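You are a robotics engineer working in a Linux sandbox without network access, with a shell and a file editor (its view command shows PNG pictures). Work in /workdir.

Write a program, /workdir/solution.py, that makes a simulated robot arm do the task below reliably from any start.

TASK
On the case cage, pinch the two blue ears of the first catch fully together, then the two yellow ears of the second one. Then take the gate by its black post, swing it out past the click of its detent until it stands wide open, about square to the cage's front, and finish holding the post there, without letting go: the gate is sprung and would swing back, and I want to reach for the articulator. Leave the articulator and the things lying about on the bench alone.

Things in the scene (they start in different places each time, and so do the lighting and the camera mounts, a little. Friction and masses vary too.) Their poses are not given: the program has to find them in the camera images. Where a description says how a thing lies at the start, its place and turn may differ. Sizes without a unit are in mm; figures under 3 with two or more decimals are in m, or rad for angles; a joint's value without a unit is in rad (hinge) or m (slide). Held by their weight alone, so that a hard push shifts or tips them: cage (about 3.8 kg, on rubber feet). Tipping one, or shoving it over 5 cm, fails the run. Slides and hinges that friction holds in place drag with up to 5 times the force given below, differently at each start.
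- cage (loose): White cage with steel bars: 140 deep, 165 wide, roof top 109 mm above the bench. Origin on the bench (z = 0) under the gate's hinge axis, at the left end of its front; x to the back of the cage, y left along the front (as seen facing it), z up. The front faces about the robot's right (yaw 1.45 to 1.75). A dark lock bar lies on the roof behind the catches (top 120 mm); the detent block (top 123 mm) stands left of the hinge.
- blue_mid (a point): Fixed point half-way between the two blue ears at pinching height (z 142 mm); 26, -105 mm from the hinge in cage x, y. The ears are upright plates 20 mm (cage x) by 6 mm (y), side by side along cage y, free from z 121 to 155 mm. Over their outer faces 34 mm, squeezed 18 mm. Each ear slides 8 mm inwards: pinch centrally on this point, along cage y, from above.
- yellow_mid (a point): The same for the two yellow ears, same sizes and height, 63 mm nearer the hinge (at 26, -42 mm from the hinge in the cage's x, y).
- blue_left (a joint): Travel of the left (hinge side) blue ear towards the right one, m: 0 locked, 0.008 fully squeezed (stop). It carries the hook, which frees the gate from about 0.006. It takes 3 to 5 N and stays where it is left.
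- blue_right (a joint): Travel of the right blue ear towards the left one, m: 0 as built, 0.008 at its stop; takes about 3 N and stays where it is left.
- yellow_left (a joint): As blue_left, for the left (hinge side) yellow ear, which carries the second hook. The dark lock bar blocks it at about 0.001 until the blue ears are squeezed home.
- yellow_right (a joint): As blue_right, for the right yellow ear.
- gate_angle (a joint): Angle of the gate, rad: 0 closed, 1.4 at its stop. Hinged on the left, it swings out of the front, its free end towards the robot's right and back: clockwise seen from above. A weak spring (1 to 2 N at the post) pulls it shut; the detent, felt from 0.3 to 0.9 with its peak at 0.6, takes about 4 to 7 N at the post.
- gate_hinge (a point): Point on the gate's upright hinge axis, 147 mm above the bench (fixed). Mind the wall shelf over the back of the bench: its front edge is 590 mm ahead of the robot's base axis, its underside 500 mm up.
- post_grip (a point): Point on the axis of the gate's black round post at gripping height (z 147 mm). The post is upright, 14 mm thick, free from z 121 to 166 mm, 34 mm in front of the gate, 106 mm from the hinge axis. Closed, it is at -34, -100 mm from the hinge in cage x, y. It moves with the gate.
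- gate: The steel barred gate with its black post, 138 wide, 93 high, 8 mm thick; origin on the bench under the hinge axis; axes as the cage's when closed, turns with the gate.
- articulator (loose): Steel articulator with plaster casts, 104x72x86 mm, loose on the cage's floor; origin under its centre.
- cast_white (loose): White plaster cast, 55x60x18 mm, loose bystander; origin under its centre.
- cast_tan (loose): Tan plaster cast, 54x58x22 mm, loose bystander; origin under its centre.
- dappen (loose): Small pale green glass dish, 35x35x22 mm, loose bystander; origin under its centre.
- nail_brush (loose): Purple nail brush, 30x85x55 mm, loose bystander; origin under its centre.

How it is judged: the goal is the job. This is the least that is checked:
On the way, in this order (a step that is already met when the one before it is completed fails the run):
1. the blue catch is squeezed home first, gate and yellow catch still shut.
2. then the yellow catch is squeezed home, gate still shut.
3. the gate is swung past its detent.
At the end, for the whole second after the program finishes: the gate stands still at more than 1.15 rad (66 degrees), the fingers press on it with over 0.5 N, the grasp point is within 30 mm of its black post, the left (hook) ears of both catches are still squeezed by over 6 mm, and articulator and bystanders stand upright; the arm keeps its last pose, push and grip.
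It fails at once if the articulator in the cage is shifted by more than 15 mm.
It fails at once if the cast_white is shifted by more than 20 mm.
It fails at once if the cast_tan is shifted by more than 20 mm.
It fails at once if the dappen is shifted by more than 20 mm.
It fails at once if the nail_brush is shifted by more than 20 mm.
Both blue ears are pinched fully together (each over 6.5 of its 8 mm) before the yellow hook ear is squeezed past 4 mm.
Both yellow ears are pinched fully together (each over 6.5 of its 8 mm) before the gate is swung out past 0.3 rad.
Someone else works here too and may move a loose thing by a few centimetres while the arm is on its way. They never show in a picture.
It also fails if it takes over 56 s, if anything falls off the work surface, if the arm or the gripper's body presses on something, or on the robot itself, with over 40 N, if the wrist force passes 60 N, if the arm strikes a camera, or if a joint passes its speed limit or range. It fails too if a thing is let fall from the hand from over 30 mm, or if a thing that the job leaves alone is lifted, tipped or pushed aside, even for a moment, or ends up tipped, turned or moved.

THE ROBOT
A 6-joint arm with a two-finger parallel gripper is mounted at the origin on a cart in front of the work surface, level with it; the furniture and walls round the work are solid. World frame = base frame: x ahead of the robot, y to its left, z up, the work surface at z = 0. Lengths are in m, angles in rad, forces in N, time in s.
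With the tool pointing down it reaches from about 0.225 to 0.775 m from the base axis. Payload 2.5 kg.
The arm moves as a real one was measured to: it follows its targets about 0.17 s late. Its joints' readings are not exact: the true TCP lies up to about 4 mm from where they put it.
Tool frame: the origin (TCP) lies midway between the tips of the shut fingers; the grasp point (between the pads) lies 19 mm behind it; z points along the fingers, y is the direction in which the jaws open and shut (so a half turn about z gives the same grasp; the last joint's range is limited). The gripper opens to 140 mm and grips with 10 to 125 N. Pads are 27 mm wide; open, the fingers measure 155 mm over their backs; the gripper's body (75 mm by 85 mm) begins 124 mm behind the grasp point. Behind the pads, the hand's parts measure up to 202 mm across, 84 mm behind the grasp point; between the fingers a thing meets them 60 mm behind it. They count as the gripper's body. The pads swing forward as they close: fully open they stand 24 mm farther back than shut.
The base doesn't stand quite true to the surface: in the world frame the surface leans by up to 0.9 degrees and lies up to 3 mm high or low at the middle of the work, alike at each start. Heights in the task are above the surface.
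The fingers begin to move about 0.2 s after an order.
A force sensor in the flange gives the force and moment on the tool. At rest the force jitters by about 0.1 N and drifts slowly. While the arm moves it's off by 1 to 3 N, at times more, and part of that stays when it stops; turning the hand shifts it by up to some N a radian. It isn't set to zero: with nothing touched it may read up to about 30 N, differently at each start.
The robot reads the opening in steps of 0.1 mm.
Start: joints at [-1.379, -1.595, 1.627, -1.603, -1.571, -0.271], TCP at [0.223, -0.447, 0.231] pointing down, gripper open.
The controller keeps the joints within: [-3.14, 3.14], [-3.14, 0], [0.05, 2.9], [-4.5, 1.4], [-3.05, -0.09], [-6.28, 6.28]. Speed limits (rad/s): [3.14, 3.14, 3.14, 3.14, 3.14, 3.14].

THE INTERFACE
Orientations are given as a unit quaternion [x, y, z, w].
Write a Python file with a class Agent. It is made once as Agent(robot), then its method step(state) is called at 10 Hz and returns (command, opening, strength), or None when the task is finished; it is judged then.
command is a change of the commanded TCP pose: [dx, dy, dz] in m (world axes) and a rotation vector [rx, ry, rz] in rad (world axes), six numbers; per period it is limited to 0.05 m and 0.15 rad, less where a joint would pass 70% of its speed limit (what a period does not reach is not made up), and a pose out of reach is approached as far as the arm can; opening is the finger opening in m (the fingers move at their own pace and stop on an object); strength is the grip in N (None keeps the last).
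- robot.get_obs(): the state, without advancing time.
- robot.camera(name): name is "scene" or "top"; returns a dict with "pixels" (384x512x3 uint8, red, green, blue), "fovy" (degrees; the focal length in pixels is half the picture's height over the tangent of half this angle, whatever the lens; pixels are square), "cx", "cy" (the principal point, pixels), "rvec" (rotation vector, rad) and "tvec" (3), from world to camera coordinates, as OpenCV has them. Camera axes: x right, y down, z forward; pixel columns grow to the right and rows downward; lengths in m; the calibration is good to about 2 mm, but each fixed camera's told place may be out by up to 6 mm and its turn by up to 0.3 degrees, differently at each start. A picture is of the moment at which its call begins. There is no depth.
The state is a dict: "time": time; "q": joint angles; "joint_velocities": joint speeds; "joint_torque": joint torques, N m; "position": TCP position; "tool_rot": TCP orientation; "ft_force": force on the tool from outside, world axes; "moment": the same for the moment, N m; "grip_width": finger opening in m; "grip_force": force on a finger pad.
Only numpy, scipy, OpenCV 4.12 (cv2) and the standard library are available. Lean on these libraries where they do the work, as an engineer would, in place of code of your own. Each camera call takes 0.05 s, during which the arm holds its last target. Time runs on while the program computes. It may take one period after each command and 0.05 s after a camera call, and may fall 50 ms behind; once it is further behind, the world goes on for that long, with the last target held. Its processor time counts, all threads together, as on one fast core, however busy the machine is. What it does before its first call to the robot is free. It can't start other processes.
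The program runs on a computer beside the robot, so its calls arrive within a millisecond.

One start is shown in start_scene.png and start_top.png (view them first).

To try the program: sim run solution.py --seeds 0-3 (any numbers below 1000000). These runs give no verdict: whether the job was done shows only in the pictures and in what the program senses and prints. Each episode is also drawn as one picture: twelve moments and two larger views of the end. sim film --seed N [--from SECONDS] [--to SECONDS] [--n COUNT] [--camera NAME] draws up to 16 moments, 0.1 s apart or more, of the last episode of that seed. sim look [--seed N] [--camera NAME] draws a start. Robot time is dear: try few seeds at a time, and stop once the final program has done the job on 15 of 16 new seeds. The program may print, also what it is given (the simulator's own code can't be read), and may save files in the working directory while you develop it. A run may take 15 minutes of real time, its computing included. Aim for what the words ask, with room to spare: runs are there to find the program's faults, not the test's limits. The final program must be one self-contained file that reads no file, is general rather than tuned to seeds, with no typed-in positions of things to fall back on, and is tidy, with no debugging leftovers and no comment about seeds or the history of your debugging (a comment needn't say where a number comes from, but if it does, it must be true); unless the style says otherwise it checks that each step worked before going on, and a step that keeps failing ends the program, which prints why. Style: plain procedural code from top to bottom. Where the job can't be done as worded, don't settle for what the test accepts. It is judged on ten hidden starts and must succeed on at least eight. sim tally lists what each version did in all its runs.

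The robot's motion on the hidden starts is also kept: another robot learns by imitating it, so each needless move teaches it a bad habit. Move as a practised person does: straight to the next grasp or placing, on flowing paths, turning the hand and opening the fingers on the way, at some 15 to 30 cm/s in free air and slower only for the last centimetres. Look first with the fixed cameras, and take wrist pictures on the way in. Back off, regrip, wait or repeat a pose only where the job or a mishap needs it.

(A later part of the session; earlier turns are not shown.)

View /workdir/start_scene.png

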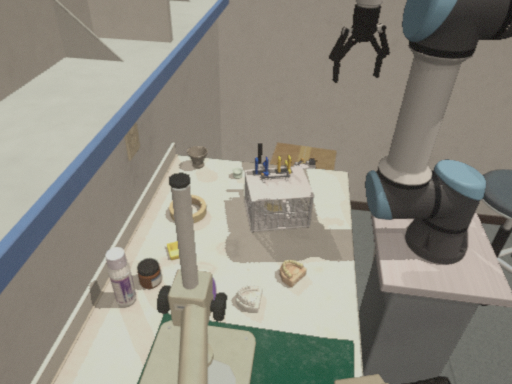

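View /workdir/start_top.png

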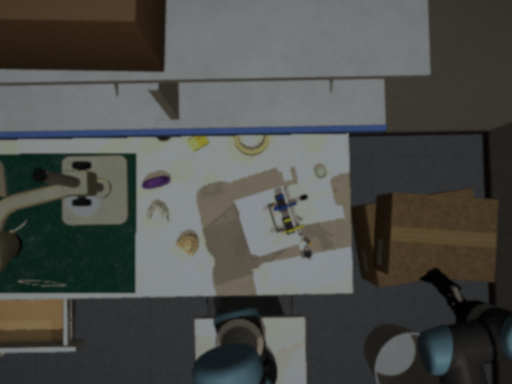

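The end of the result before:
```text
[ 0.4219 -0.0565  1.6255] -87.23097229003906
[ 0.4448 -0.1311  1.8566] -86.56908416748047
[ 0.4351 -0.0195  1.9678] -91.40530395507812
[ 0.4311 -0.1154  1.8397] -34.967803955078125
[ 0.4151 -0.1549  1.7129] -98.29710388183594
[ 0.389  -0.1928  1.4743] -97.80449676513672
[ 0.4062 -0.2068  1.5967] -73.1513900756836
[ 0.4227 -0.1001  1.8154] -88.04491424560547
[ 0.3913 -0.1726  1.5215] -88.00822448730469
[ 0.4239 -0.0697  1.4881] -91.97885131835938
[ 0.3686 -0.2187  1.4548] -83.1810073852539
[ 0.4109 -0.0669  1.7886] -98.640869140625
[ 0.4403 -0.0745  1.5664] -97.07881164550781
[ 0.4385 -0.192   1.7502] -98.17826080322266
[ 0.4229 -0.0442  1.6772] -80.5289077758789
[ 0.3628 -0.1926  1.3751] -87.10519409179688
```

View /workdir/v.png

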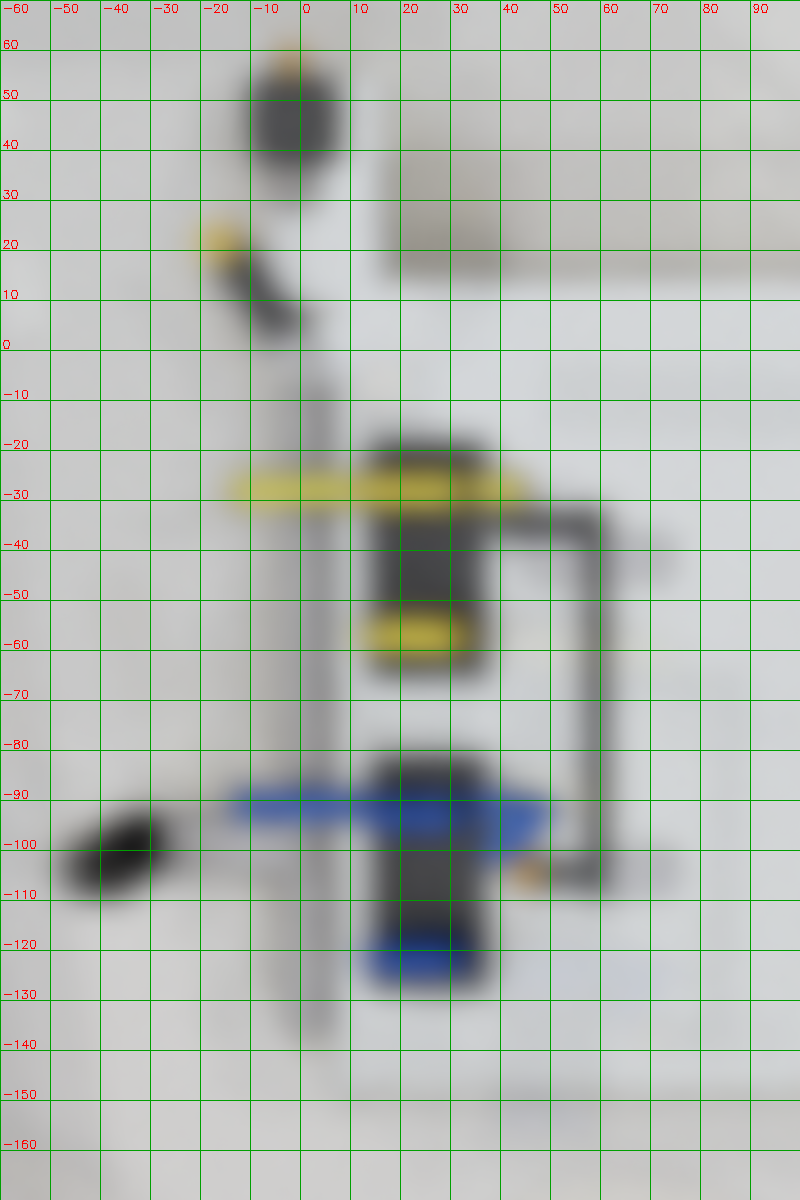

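```bash
cd /workdir; cat > dev/vis.py <<'E'
import cv2, numpy as np
from scipy import ndimage, optimize
cv2.setNumThreads(1)
def box(x0, x1, y0, y1, z0, z1, blue, dark, step=(4,4,6)):
    axes = [np.linspace(a, b, 2*max(1, round((b-a)/s))+1)[1::2]/1000 for (a,b),s in zip(((x0,x1),(y0,y1),(z0,z1)),step)]
    p = np.stack(np.meshgrid(*axes), -1).reshape(-1, 3)
    return np.c_[p, np.tile([blue, dark], (len(p), 1))]
MODEL=np.vstack([
 box(16,36,-122,-116,119,155,.5,0),box(16,36,-94,-88,119,155,.5,0),
 box(-14,16,-94,-88,113,119,1,0),box(36,48,-98,-88,113,119,1,0),
 box(16,36,-59,-53,119,155,-.5,0),box(16,36,-31,-25,119,155,-.5,0),
 box(-14,16,-31,-25,113,119,-1,0),box(36,45,-31,-25,113,119,-1,0),
 box(14,38,-129,-81,109,115,0,.3),box(14,38,-66,-18,109,115,0,.3),
 box(56,62,-108,-32,114,120,0,.6),box(-9,9,37,55,111,123,0,.4),
 box(-40,-28,-106,-94,121,166,0,.2)])
def project(cam,P):
    f=cam['pixels'].shape[0]/2/np.tan(np.radians(cam['fovy'])/2)
    q=P@cv2.Rodrigues(cam['rvec'])[0].T+cam['tvec']
    return f*q[:,:2]/q[:,2:]+[cam['cx'],cam['cy']]
def world(p,P):
    c,s=np.cos(p[2]),np.sin(p[2]); return P@np.array([[c,s,0],[-s,c,0],[0,0,1]])+[p[0],p[1],0]
def features(cam):
    r,g,b=cv2.split(cam['pixels'].astype(np.float32))
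    out=[]
    for m in (b-(r+g)/2,-(r+g+b)/6):
        out.append(cv2.GaussianBlur(m,(0,0),.7)-cv2.GaussianBlur(m,(0,0),3))
    return out
def match(cam,F,p):
    uv=project(cam,world(p,MODEL[:,:3]))[:,::-1].T
    return sum(ndimage.map_coordinates(m,uv,order=1)@w for m,w in zip(F,MODEL[:,3:].T))/len(MODEL)
def refine(cam,F,p):
    sc=np.array([1,1,10.])/1000
    r=optimize.minimize(lambda d:-match(cam,F,p+d*sc),np.zeros(3),method='Nelder-Mead',options=dict(initial_simplex=np.vstack([np.zeros(3),3*np.eye(3)]),xatol=.1,fatol=1))
    return p+r.x*sc,-r.fun
def search(cam,F,centre,reach,yaws):
    best=(-1e9,)
    mid=np.array([[.02,-.06,.125]])
    for yaw in yaws:
        p=np.array([*centre,yaw])
        uv=project(cam,world(p,MODEL[:,:3])); lo=np.floor(uv.min(0)).astype(int); ij=np.round(uv-lo).astype(int)
        n=ij.max(0)+1; a=np.maximum(lo-reach,0); b=lo+n+reach
        S=0
        for m,w in zip(F,MODEL[:,3:].T):
            T=np.zeros(n[::-1],np.float32); np.add.at(T,(ij[:,1],ij[:,0]),w)
            S=S+cv2.matchTemplate(m[a[1]:b[1],a[0]:b[0]],T,cv2.TM_CCORR)
        _,v,_,loc=cv2.minMaxLoc(S)
        if v>best[0]: best=(v,p,a+loc-lo)
    _,p,shift=best
    target=project(cam,world(p,mid))[0]+shift
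    xy=optimize.fsolve(lambda xy:project(cam,world([*xy,p[2]],mid))[0]-target,p[:2])
    return refine(cam,F,np.array([*xy,p[2]]))
if __name__=='__main__':
    import pickle,glob,time
    R=[]
    for f in sorted(glob.glob('data/g*.pkl')):
        d=pickle.load(open(f,'rb')); t=time.process_time(); o=[]
        for n in ('top','scene','top2','scene2'):
            c=d[n]; o.append(search(c,features(c),(.4,-.1),80,np.arange(1.1,2.3,.08)))
        b=[world(p,np.array([[.026,-.105,0]]))[0] for p,_ in o]
        e=np.r_[(b[1]-b[0])[:2]*1e3,np.degrees(o[1][0][2]-o[0][0][2])]; R.append(e)
        print(o[0][0].round(4),b[0].round(3),'%.1f %.1f'%(o[0][1],o[1][1]),e.round(1),((o[2][0]-o[0][0])*[1e3,1e3,57]).round(1),((o[3][0]-o[1][0])*[1e3,1e3,57]).round(1),round((time.process_time()-t)/4,3))
    print(np.mean(R,0),np.std(R,0),len(MODEL))
E
python3 dev/vis.py
```

```text
[ 0.4223 -0.057   1.6281] [ 0.526 -0.025  0.   ] 9.7 8.6 [2.4 3.  0.8] [ 0. -0.  0.] [ 0.  0. -0.] 0.02
[ 0.4459 -0.1328  1.8681] [ 0.539 -0.077  0.   ] 9.6 8.3 [-9.9 -2.8 -1.3] [ 0.  -0.1  0. ] [ 0.  -0.1  0. ] 0.02
[ 0.435  -0.0184  1.9602] [0.522 0.046 0.   ] 9.8 10.3 [ 6.7 -2.1 -0.6] [ 0. -0.  0.] [ 0.  0. -0.] 0.02
[ 0.452  -0.0781  1.7786] [ 0.549 -0.031  0.   ] 9.7 11.2 [-8.3 13.5 -0.7] [ 0.1 -0.1  0. ] [0. 0. 0.] 0.02
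[ 0.4157 -0.156   1.714 ] [ 0.516 -0.115  0.   ] 10.5 7.9 [ 7.4 -8.9 -0.1] [0. 0. 0.] [-0.  -0.1  0. ] 0.021
[ 0.3891 -0.1935  1.4716] [ 0.496 -0.178  0.   ] 10.5 7.3 [  6.5 -11.    1.9] [-0. -0.  0.] [ 0.  -0.2  0.1] 0.02
[ 0.4064 -0.2073  1.5923] [ 0.511 -0.179  0.   ] 7.8 7.5 [ 5.4 -2.3  0.2] [-0.  0. -0.] [ 0.  -0.1  0. ] 0.02
[ 0.4231 -0.1007  1.8197] [ 0.518 -0.05   0.   ] 9.4 7.5 [-6.4  1.9 -1.5] [-0.  0.  0.] [0. 0. 0.] 0.02
[ 0.3914 -0.1723  1.5179] [ 0.498 -0.152  0.   ] 9.4 7.5 [-1.8 -1.7  0.9] [ 0.  -0.1  0.1] [ 0.   0.1 -0.1] 0.019
[ 0.4246 -0.0708  1.4939] [ 0.531 -0.053  0.   ] 9.8 9.4 [-11.    3.    1.6] [-0.   0.1 -0.1] [-0.1  0.1 -0.1] 0.019
[ 0.3689 -0.221   1.46  ] [ 0.476 -0.207  0.   ] 9.6 10.6 [ 5.3 -2.9  2. ] [-0. -0. -0.] [ 0.   0.2 -0. ] 0.019
[ 0.4117 -0.0676  1.7975] [ 0.508 -0.019  0.   ] 10.3 8.3 [ 5.5 -3.7 -0.6] [-0. -0. -0.] [-0. -0.  0.] 0.02
[ 0.4412 -0.0745  1.5637] [ 0.546 -0.049  0.   ] 10.2 5.9 [-1.3 -8.3  0.8] [-0.  0.  0.] [ 0. -0.  0.] 0.019
[ 0.439  -0.1915  1.7452] [ 0.538 -0.148  0.   ] 10.4 6.7 [ 2.9 -3.2 -1.3] [-0. -0. -0.] [-0.   0.1 -0. ] 0.02
[ 0.4235 -0.0451  1.6851] [ 0.525 -0.007  0.   ] 8.7 8.9 [-8.  -6.1 -0.4] [-0. -0. -0.] [0. 0. 0.] 0.019
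[ 0.3631 -0.1931  1.3723] [ 0.471 -0.188  0.   ] 9.1 9.8 [-5.5  1.6  1.2] [-0. -0.  0.] [ 0.  0. -0.] 0.019
[-0.63297579 -1.87806595  0.16815691] [6.46099429 5.63670649 1.11496229] 568
```

```bash
cd /workdir; sed '/^if __name__/,$d' dev/vis.py > dev/hover.py; cat >> dev/hover.py <<'E'
import pickle,time
from scipy.spatial.transform import Rotation as Rot
def rot(p): return Rot.from_euler('ZYX',[p[3],p[4],p[5]])*Rot.from_euler('xz',[np.pi,-np.pi/2])
class Agent:
    def __init__(s,r): s.r=r; s.g=s.run(); s.log=[]; s.pics=[]
    def step(s,st):
        s.st=st; s.log.append(st); o=next(s.g,None)
        if o is None: pickle.dump((s.log,s.pics,s.est),open(f'/workdir/data/h{time.time_ns()}.pkl','wb'))
        return o
    def pic(s):
        s.pics.append((s.r.get_obs(),s.r.camera('scene')))
    def go(s,goal,n,w,look=0):
        a=s.p.copy()
        for i in range(1,n+1):
            u=i/n; p=a+(goal-a)*u*u*(3-2*u)
            c=np.r_[p[:3]-s.p[:3],(rot(p)*rot(s.p).inv()).as_rotvec()]; s.p=p
            if look and i%look==0: s.pic()
            yield c,w,40
    def run(s):
        o=[]
        for n in('top','scene'):
            c=s.r.camera(n); o.append(search(c,features(c),(.4,-.1),80,np.arange(1.1,2.3,.08))[0])
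        s.est=o; p=(o[0]+o[1])/2; p[2]=o[0][2]
        y=-Rot.from_quat(s.st['tool_rot']).apply([0,1,0])
        s.p=np.r_[s.st['position'],np.arctan2(y[1],y[0]),0,0]
        b=world(p,np.array([[.026,-.105,.19]]))[0]
        g=np.r_[b,p[2]-np.pi/2,-max(0,b[0]-.515)/.343,0]
        yield from s.go(g,24,.056,3)
        yield from s.go(g,8,.056,4)
        g[2]=.172
        yield from s.go(g,5,.056)
        yield from s.go(g,6,.056,3)
        s.pics.append((s.r.get_obs(),s.r.camera('top')))
        for _,c in s.pics[:-1]:
            q,v=search(c,features(c),o[1][:2],25,o[1][2]+np.arange(-.24,.25,.08)); print(round(_['time'],2),_['position'].round(3),((q-o[1])*[1e3,1e3,57]).round(1),round(v,1))
E
sim run dev/hover.py --seeds 0-5
```

```text
seed 0: ran (6.43 s, 0.08 s of it while the program computed)
  peaks (forces smoothed over 0.04 s; joint_speed as a share of its limit): {'wrist_N': 1.5, 'joint_speed': 0.23}
  printed:
    0.3 [ 0.224 -0.446  0.231] [0. 0. 0.] 8.3
    0.65 [ 0.242 -0.425  0.229] [ 0.  -0.   0.1] 8.3
    1.0 [ 0.28  -0.381  0.224] [ 0. -0.  0.] 8.3
    1.35 [ 0.331 -0.32   0.217] [0. 0. 0.] 8.3
    1.7 [ 0.388 -0.253  0.209] [ 0. -0.  0.] 8.4
    2.05 [ 0.443 -0.186  0.202] [ 0.  -0.1  0.1] 8.4
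    2.4 [ 0.491 -0.129  0.196] [-0.1  0.1 -0.1] 8.5
    2.75 [ 0.522 -0.091  0.191] [-0.2  0.4 -0.1] 8.3
    3.2 [ 0.533 -0.078  0.19 ] [-0.8  1.5 -0.7] 8.2
    3.65 [ 0.533 -0.078  0.19 ] [-0.8  1.5 -0.6] 8.1
    4.5 [ 0.533 -0.078  0.173] [-1.1  2.  -0.8] 8.0
    4.85 [ 0.533 -0.078  0.172] [-1.1  2.1 -0.9] 8.0
seed 1: ran (6.47 s, 0.12 s of it while the program computed)
  peaks (forces smoothed over 0.04 s; joint_speed as a share of its limit): {'wrist_N': 1.8, 'joint_speed': 0.28}
  printed:
    0.3 [ 0.224 -0.445  0.231] [0. 0. 0.] 10.3
    0.65 [ 0.241 -0.418  0.229] [0. 0. 0.] 10.3
    1.0 [ 0.278 -0.359  0.224] [0. 0. 0.] 10.3
    1.35 [ 0.328 -0.278  0.217] [0. 0. 0.] 10.3
    1.7 [ 0.384 -0.188  0.209] [0. 0. 0.] 10.4
    2.05 [ 0.438 -0.099  0.202] [ 0.3 -0.5  0.3] 10.4
    2.4 [ 0.484 -0.023  0.196] [-0.1  0.2 -0.1] 9.9
    2.75 [0.515 0.028 0.191] [0.2 0.4 0.2] 9.6
    3.2 [0.525 0.045 0.19 ] [-0.  -0.3 -0.1] 10.2
    3.65 [0.525 0.045 0.19 ] [ 0.  -0.4 -0.1] 10.2
    4.5 [0.525 0.045 0.173] [ 0.  -0.3 -0.1] 10.2
    4.85 [0.525 0.045 0.172] [-0.  -0.2 -0.1] 10.2
seed 2: ran (6.45 s, 0.1 s of it while the program computed)
  peaks (forces smoothed over 0.04 s; joint_speed as a share of its limit): {'wrist_N': 1.64, 'joint_speed': 0.27}
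  printed:
    0.3 [ 0.225 -0.446  0.231] [0. 0. 0.] 11.2
    0.65 [ 0.243 -0.422  0.229] [-0.  0.  0.] 11.2
    1.0 [ 0.282 -0.371  0.224] [-0.  0.  0.] 11.2
    1.35 [ 0.335 -0.302  0.217] [-0. -0. -0.] 11.2
    1.7 [ 0.394 -0.224  0.209] [0. 0. 0.] 11.2
    2.05 [ 0.452 -0.148  0.202] [-0.   0.1 -0. ] 11.2
    2.4 [ 0.501 -0.083  0.196] [ 0.  -0.1  0. ] 11.4
    2.75 [ 0.534 -0.039  0.191] [-0.1  0.1 -0.1] 11.5
    3.2 [ 0.545 -0.024  0.19 ] [-0.3  0.4 -0.3] 11.5
    3.65 [ 0.545 -0.024  0.19 ] [-0.2  0.4 -0.2] 11.5
    4.5 [ 0.545 -0.024  0.173] [-0.2  0.2 -0.1] 11.4
    4.85 [ 0.545 -0.024  0.172] [-0.2  0.3 -0.2] 11.4
seed 3: ran (6.47 s, 0.12 s of it while the program computed)
  peaks (forces smoothed over 0.04 s; joint_speed as a share of its limit): {'wrist_N': 1.63, 'joint_speed': 0.3}
  printed:
    0.3 [ 0.224 -0.446  0.231] [0. 0. 0.] 8.6
    0.65 [ 0.242 -0.422  0.229] [0. 0. 0.] 8.6
    1.0 [ 0.279 -0.371  0.224] [0. 0. 0.] 8.6
    1.35 [ 0.329 -0.302  0.217] [0. 0. 0.] 8.6
    1.7 [ 0.385 -0.224  0.209] [-0.1 -0.   0. ] 8.5
    2.05 [ 0.439 -0.148  0.202] [ 0.  -0.2  0.1] 8.7
    2.4 [ 0.486 -0.083  0.196] [ 0.2 -0.7  0.3] 8.6
    2.75 [ 0.517 -0.039  0.191] [0.2 0.1 0.2] 7.9
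    3.2 [ 0.527 -0.024  0.19 ] [0.1 1.  0.4] 7.5
    3.65 [ 0.527 -0.024  0.19 ] [0.1 1.1 0.5] 7.5
    4.5 [ 0.527 -0.024  0.173] [0.1 1.  0.5] 7.5
    4.85 [ 0.527 -0.024  0.172] [0.1 1.  0.5] 7.5
seed 4: ran (6.44 s, 0.09 s of it while the program computed)
  peaks (forces smoothed over 0.04 s; joint_speed as a share of its limit): {'wrist_N': 1.22, 'joint_speed': 0.26}
  printed:
    0.3 [ 0.224 -0.446  0.231] [-0.  0.  0.] 7.3
    0.65 [ 0.24  -0.432  0.229] [0. 0. 0.] 7.3
    1.0 [ 0.273 -0.4    0.224] [0. 0. 0.] 7.4
    1.35 [ 0.319 -0.357  0.217] [0. 0. 0.] 7.4
    1.7 [ 0.37  -0.309  0.209] [0.  0.1 0. ] 7.4
    2.05 [ 0.419 -0.262  0.202] [ 0.2 -1.1  0.4] 7.3
    2.4 [ 0.462 -0.222  0.196] [ 0.2 -0.3  0.4] 7.1
    2.75 [ 0.49  -0.195  0.191] [0.2 1.7 0.2] 6.7
    3.2 [ 0.5   -0.185  0.19 ] [0.2 1.  0.4] 6.5
    3.65 [ 0.5   -0.185  0.19 ] [0.2 1.  0.4] 6.5
    4.5 [ 0.5   -0.185  0.173] [0.2 1.2 0.5] 6.6
    4.85 [ 0.5   -0.185  0.172] [0.2 1.3 0.4] 6.5
seed 5: ran (6.44 s, 0.09 s of it while the program computed)
  peaks (forces smoothed over 0.04 s; joint_speed as a share of its limit): {'wrist_N': 1.4, 'joint_speed': 0.24}
  printed:
    0.3 [ 0.224 -0.446  0.231] [-0.1 -0.   0. ] 7.9
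    0.65 [ 0.241 -0.428  0.229] [0. 0. 0.] 7.9
    1.0 [ 0.277 -0.389  0.224] [-0.  0. -0.] 7.8
    1.35 [ 0.326 -0.335  0.217] [-0. -0.  0.] 7.8
    1.7 [ 0.38  -0.275  0.209] [-0.  -0.2  0.1] 7.8
    2.05 [ 0.434 -0.216  0.202] [-0.2  0.  -0. ] 7.6
    2.4 [ 0.479 -0.165  0.196] [ 0.  -0.3  0.3] 7.1
    2.75 [ 0.509 -0.131  0.191] [ 0.5 -0.4  0.7] 6.9
    3.2 [ 0.52 -0.12  0.19] [ 0.2 -0.2  0.3] 6.9
    3.65 [ 0.52 -0.12  0.19] [ 0.2 -0.2  0.2] 7.0
    4.5 [ 0.52  -0.12   0.173] [ 0.2 -0.3  0.3] 6.9
    4.85 [ 0.52  -0.12   0.172] [ 0.2 -0.2  0.3] 7.0
seed 0 drawn, picture: /workdir/pics/film_22_0.png
seed 1 drawn, picture: /workdir/pics/film_22_1.png
seed 2 drawn, picture: /workdir/pics/film_22_2.png
seed 3 drawn, picture: /workdir/pics/film_22_3.png
seed 4 drawn, picture: /workdir/pics/film_22_4.png
seed 5 drawn, picture: /workdir/pics/film_22_5.png
6 run
```

```bash
cd /workdir; cat > dev/view3.py <<'E'
import sys; sys.path.insert(0,'dev')
from vis import *
import pickle,glob
from scipy.spatial.transform import Rotation as Rot
r=[]
for f in sorted(glob.glob('data/h*.pkl')):
    log,pics,est=pickle.load(open(f,'rb'))
    st,c=pics[9]; R=Rot.from_quat(st['tool_rot'])
    u,v=project(c,st['position'][None])[0].astype(int); v-=20
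    im=cv2.resize(c['pixels'][v-65:v+65,u-50:u+50,::-1],None,fx=6,fy=6,interpolation=cv2.INTER_CUBIC)
    w=st['grip_width']/2; print(w*2)
    for q in project(c,st['position']+R.apply([[0,s*w,z] for s in(1,-1) for z in (0,-.03,-.06,-.1)])):
        cv2.circle(im,tuple(np.round((q-[u-50,v-65]+.5)*6).astype(int)),2,(0,0,255),-1)
    r.append(im)
cv2.imwrite('v.png',np.vstack([np.hstack(r[:3]),np.hstack(r[3:6])]))
for s in log: print(round(s['time'],2),s['position'].round(4),(s['ft_force']-log[0]['ft_force']).round(1),s['grip_width'])
E
python3 dev/view3.py
```

View /workdir/v.png

View /workdir/pics/film_22_2.png

```text
0.055990000000000005
0.055990000000000005
0.055990000000000005
0.055990000000000005
0.055990000000000005
0.055990000000000005
0.0 [ 0.2232 -0.4474  0.2312] [0. 0. 0.] 0.14003000000000002
0.2 [ 0.2234 -0.4473  0.2312] [-0.2 -0.4  0.5] 0.14003000000000002
0.3 [ 0.2244 -0.4461  0.231 ] [-0.5 -0.9  0. ] 0.14003000000000002
0.45 [ 0.2284 -0.4417  0.2305] [-0.7 -0.6  0.4] 0.10516
0.55 [ 0.2333 -0.4363  0.2297] [-0.9 -0.4 -0.1] 0.08019
0.65 [ 0.241  -0.428   0.2287] [-0.  -0.9  0.7] 0.05709
0.8 [ 0.2538 -0.4139  0.227 ] [-0.4 -0.5 -0.4] 0.055990000000000005
0.9 [ 0.264  -0.4028  0.2256] [-0.2 -1.4 -0.5] 0.055990000000000005
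1.0 [ 0.2771 -0.3885  0.2238] [-1.  -0.2  1.7] 0.055990000000000005
1.15 [ 0.2961 -0.3674  0.2212] [-0.4 -1.6  1.5] 0.055990000000000005
1.25 [ 0.3096 -0.3527  0.2193] [-1.3 -0.9  0.7] 0.055990000000000005
1.35 [ 0.3259 -0.3349  0.217 ] [-0.8 -1.  -0.7] 0.055990000000000005
1.5 [ 0.3482 -0.3101  0.2139] [-1.4 -1.6  0.1] 0.055990000000000005
1.6 [ 0.3632 -0.2937  0.2118] [ 0.6 -0.2 -0.6] 0.055990000000000005
1.7 [ 0.3804 -0.2748  0.2094] [-0.7  0.1 -0.4] 0.055990000000000005
1.85 [ 0.4032 -0.2493  0.2063] [ 0.9 -1.3 -0.6] 0.055990000000000005
1.95 [ 0.4177 -0.2334  0.2043] [-0.6 -1.   0.7] 0.055990000000000005
2.05 [ 0.4338 -0.2157  0.2021] [ 1.9 -0.7  0.6] 0.055990000000000005
2.2 [ 0.4541 -0.1928  0.1992] [-0.4  0.1 -0.5] 0.055990000000000005
2.3 [ 0.4663 -0.1793  0.1975] [ 0.5 -1.3  0.8] 0.055990000000000005
2.4 [ 0.4791 -0.1652  0.1958] [ 0.1 -1.8  0.6] 0.055990000000000005
2.55 [ 0.4941 -0.1483  0.1936] [ 0.1 -0.6 -0.1] 0.055990000000000005
2.65 [ 0.5022 -0.1394  0.1925] [ 0.9 -1.   0.8] 0.055990000000000005
2.75 [ 0.5095 -0.1312  0.1915] [ 0.5 -0.1 -0.3] 0.055990000000000005
2.9 [ 0.5163 -0.1234  0.1905] [ 1.2 -0.2 -0.1] 0.055990000000000005
3.0 [ 0.5184 -0.1211  0.1902] [ 1.8 -1.  -0.3] 0.055990000000000005
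3.1 [ 0.5193 -0.1201  0.19  ] [ 0.8  0.  -0.1] 0.055990000000000005
3.2 [ 0.5196 -0.1198  0.19  ] [ 0.6 -1.  -0. ] 0.055990000000000005
3.35 [ 0.5197 -0.1197  0.19  ] [ 0.6 -0.8 -0.2] 0.055990000000000005
3.45 [ 0.5197 -0.1197  0.19  ] [ 0.6 -1.1 -0.1] 0.055990000000000005
3.55 [ 0.5197 -0.1197  0.19  ] [ 0.6 -1.  -0.5] 0.055990000000000005
3.65 [ 0.5197 -0.1197  0.19  ] [ 0.5 -0.5 -0.4] 0.055990000000000005
3.8 [ 0.5197 -0.1197  0.19  ] [ 0.6 -0.7 -0.1] 0.055990000000000005
3.9 [ 0.5198 -0.1197  0.1899] [ 0.3 -0.6 -0.5] 0.055990000000000005
4.0 [ 0.5198 -0.1197  0.1886] [ 1.  -0.5  0.2] 0.055990000000000005
4.1 [ 0.5198 -0.1197  0.1855] [ 0.8 -0.3  1.1] 0.055990000000000005
4.2 [ 0.5198 -0.1197  0.1811] [ 0.5 -0.6  0.5] 0.055990000000000005
4.3 [ 0.5197 -0.1197  0.1767] [ 0.1 -0.4  0.7] 0.055990000000000005
4.4 [ 0.5197 -0.1197  0.1738] [ 1.7 -0.3  1.1] 0.055990000000000005
4.5 [ 0.5197 -0.1197  0.1725] [1.4 0.2 0.9] 0.055990000000000005
4.65 [ 0.5197 -0.1197  0.1721] [ 1.3 -0.3  0.9] 0.055990000000000005
4.75 [ 0.5197 -0.1197  0.172 ] [ 1.2 -0.4  1.2] 0.055990000000000005
4.85 [ 0.5197 -0.1197  0.172 ] [ 1.4 -0.3  1. ] 0.055990000000000005
5.0 [ 0.5197 -0.1197  0.172 ] [ 1.4 -0.2  1.4] 0.055990000000000005
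```

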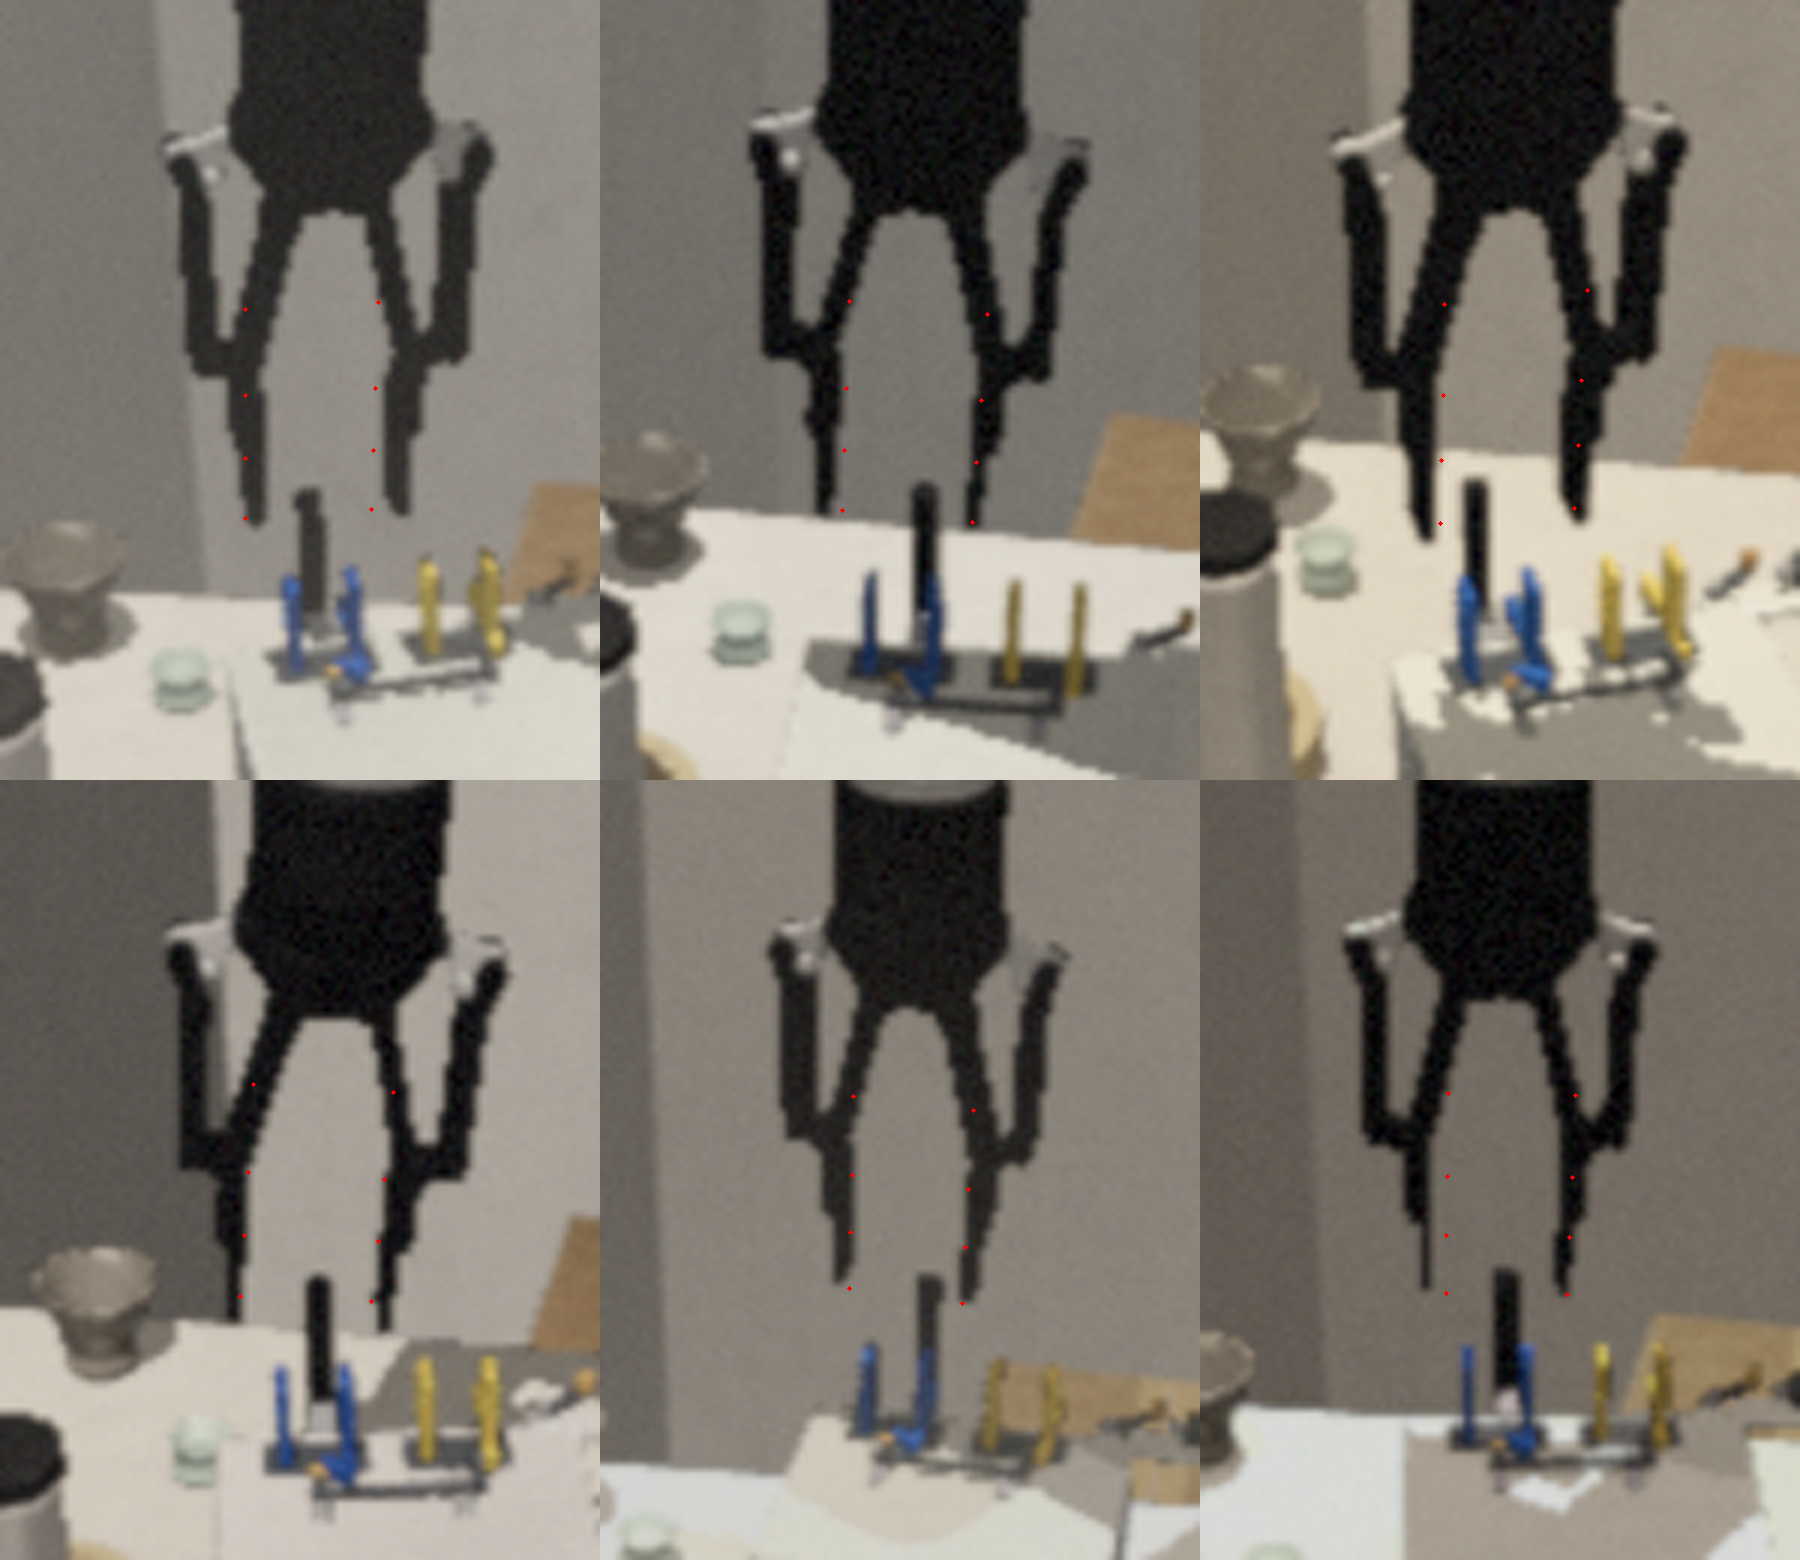

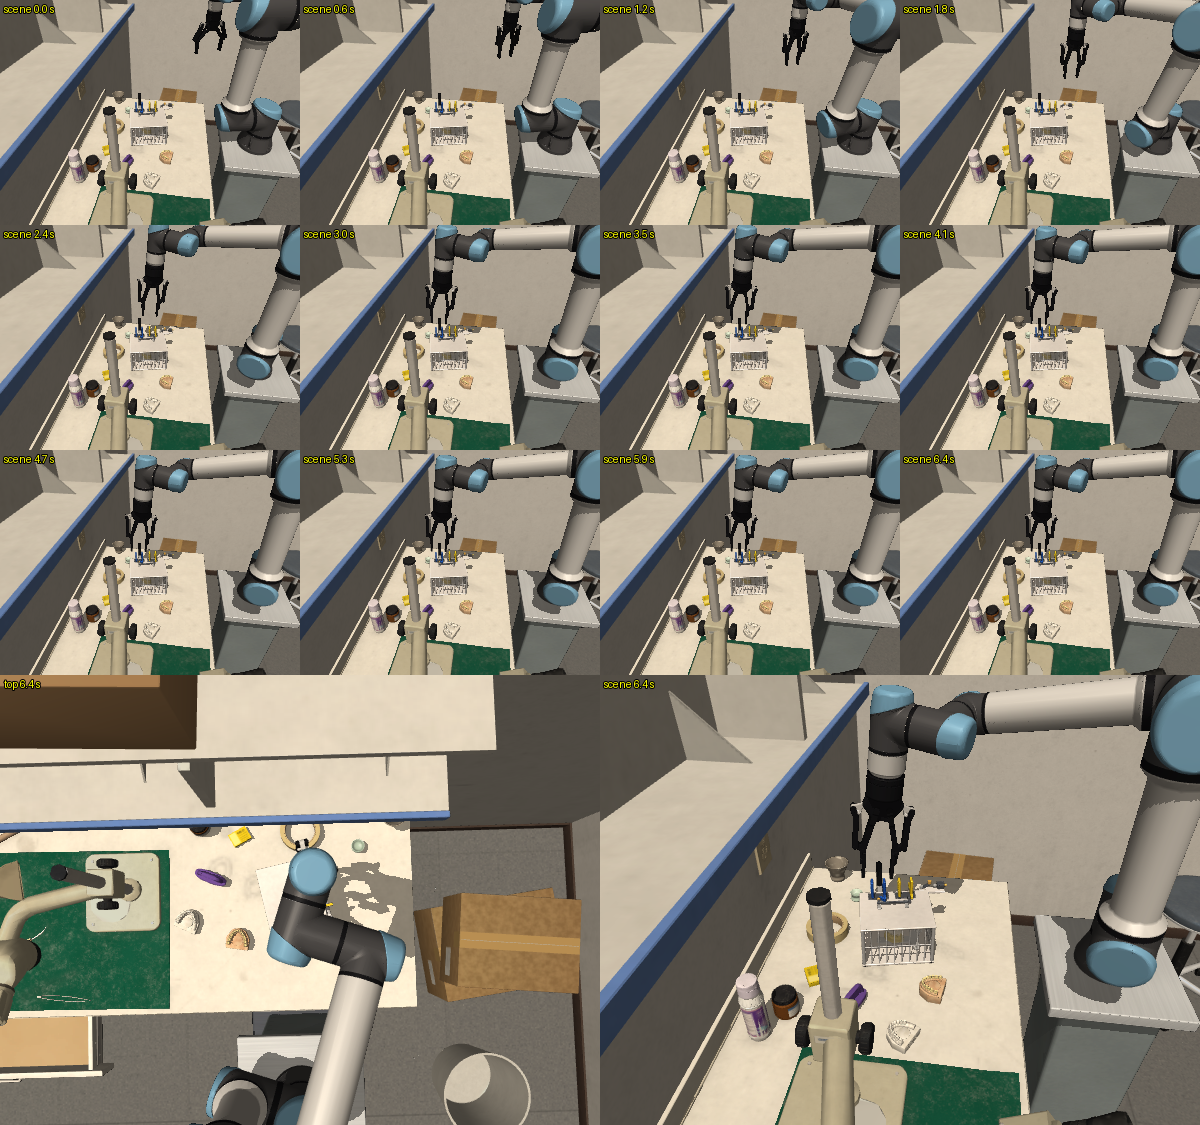

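```bash
cd /workdir; cat > dev/hand.py <<'E'
import sys; sys.path.insert(0,'dev')
from vis import *
import pickle,glob
from scipy.spatial.transform import Rotation as Rot
r=[]
for f in sorted(glob.glob('data/h*.pkl')):
    log,pics,est=pickle.load(open(f,'rb'))
    for name,parts in (('pad',[box(-12,12,0,10,-75,-20,0,1)]),('both',[box(-12,12,0,10,-75,-20,0,1),box(-12,12,23,33,-110,-80,0,1)])):
      o=[]
      for st,c in pics[2:-1]:
        P=np.vstack(parts)[:,:3]+[0,st['grip_width']/2,0]; P=np.vstack([P,P*[1,-1,1]])
        uv=project(c,st['position']+Rot.from_quat(st['tool_rot']).apply(P)); D=features(c)[1]
        s=np.arange(-8,8.01,.2); v=[ndimage.map_coordinates(D,[uv[:,1],uv[:,0]+d],order=1).mean() for d in s]
        o.append('%.1f(%.0f)'%(s[np.argmax(v)],max(v)))
      print(name,*o)
    r.append(np.clip(128+2*(pics[-2][1]['pixels'].astype(int)-pics[0][1]['pixels']),0,255).astype(np.uint8))
cv2.imwrite('v.png',np.vstack([np.hstack(r[:3]),np.hstack(r[3:6])]))
E
python3 dev/hand.py
```

View /workdir/v.png

```text
pad 2.8(15) 2.8(15) 2.8(14) 2.6(14) 2.6(14) 2.6(14) 2.6(14) 2.6(14) 2.6(14) 2.6(14)
both 3.0(13) 2.8(14) 2.8(13) 2.6(14) 2.8(14) 2.8(13) 2.6(13) 2.6(13) 2.6(13) 2.6(13)
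pad -0.4(15) -0.6(15) -0.8(16) -1.0(16) -1.0(15) -1.0(15) -1.0(16) -1.0(15) -1.0(16) -1.0(16)
both -0.4(13) -0.6(14) -0.6(15) -0.8(15) -1.0(15) -1.0(13) -1.2(15) -1.2(14) -1.2(15) -1.2(15)
pad -1.0(15) -1.2(15) -1.4(15) -1.4(15) -1.8(15) -1.8(16) -1.8(18) -1.8(18) -1.8(21) -1.8(21)
both -1.0(13) -1.2(14) -1.4(14) -1.4(14) -1.6(14) -1.6(14) -1.8(16) -1.6(16) -1.8(18) -1.8(18)
pad 1.2(18) 1.0(19) 0.8(19) 0.8(20) 0.6(21) 0.6(20) 0.6(18) 0.6(18) 0.4(18) 0.4(18)
both 1.2(16) 1.0(18) 1.0(18) 0.8(20) 0.8(21) 0.6(19) 0.6(16) 0.6(17) 0.4(17) 0.4(17)
pad 0.0(17) 0.0(17) 0.0(17) 0.0(16) 0.0(15) 0.0(16) 0.0(15) 0.0(15) 0.0(15) 0.0(15)
both 0.0(15) 0.0(16) 0.0(16) 0.0(15) 0.0(14) -0.2(15) 0.0(14) -0.2(14) -0.2(14) -0.2(14)
pad -2.0(14) -2.0(15) -2.0(16) -2.0(16) -2.2(15) -2.2(15) -2.6(14) -2.6(14) -2.6(13) -2.6(13)
both -1.8(13) -1.8(13) -2.0(14) -2.0(14) -2.0(14) -2.0(14) -2.4(14) -2.4(14) -2.4(13) -2.4(13)
```

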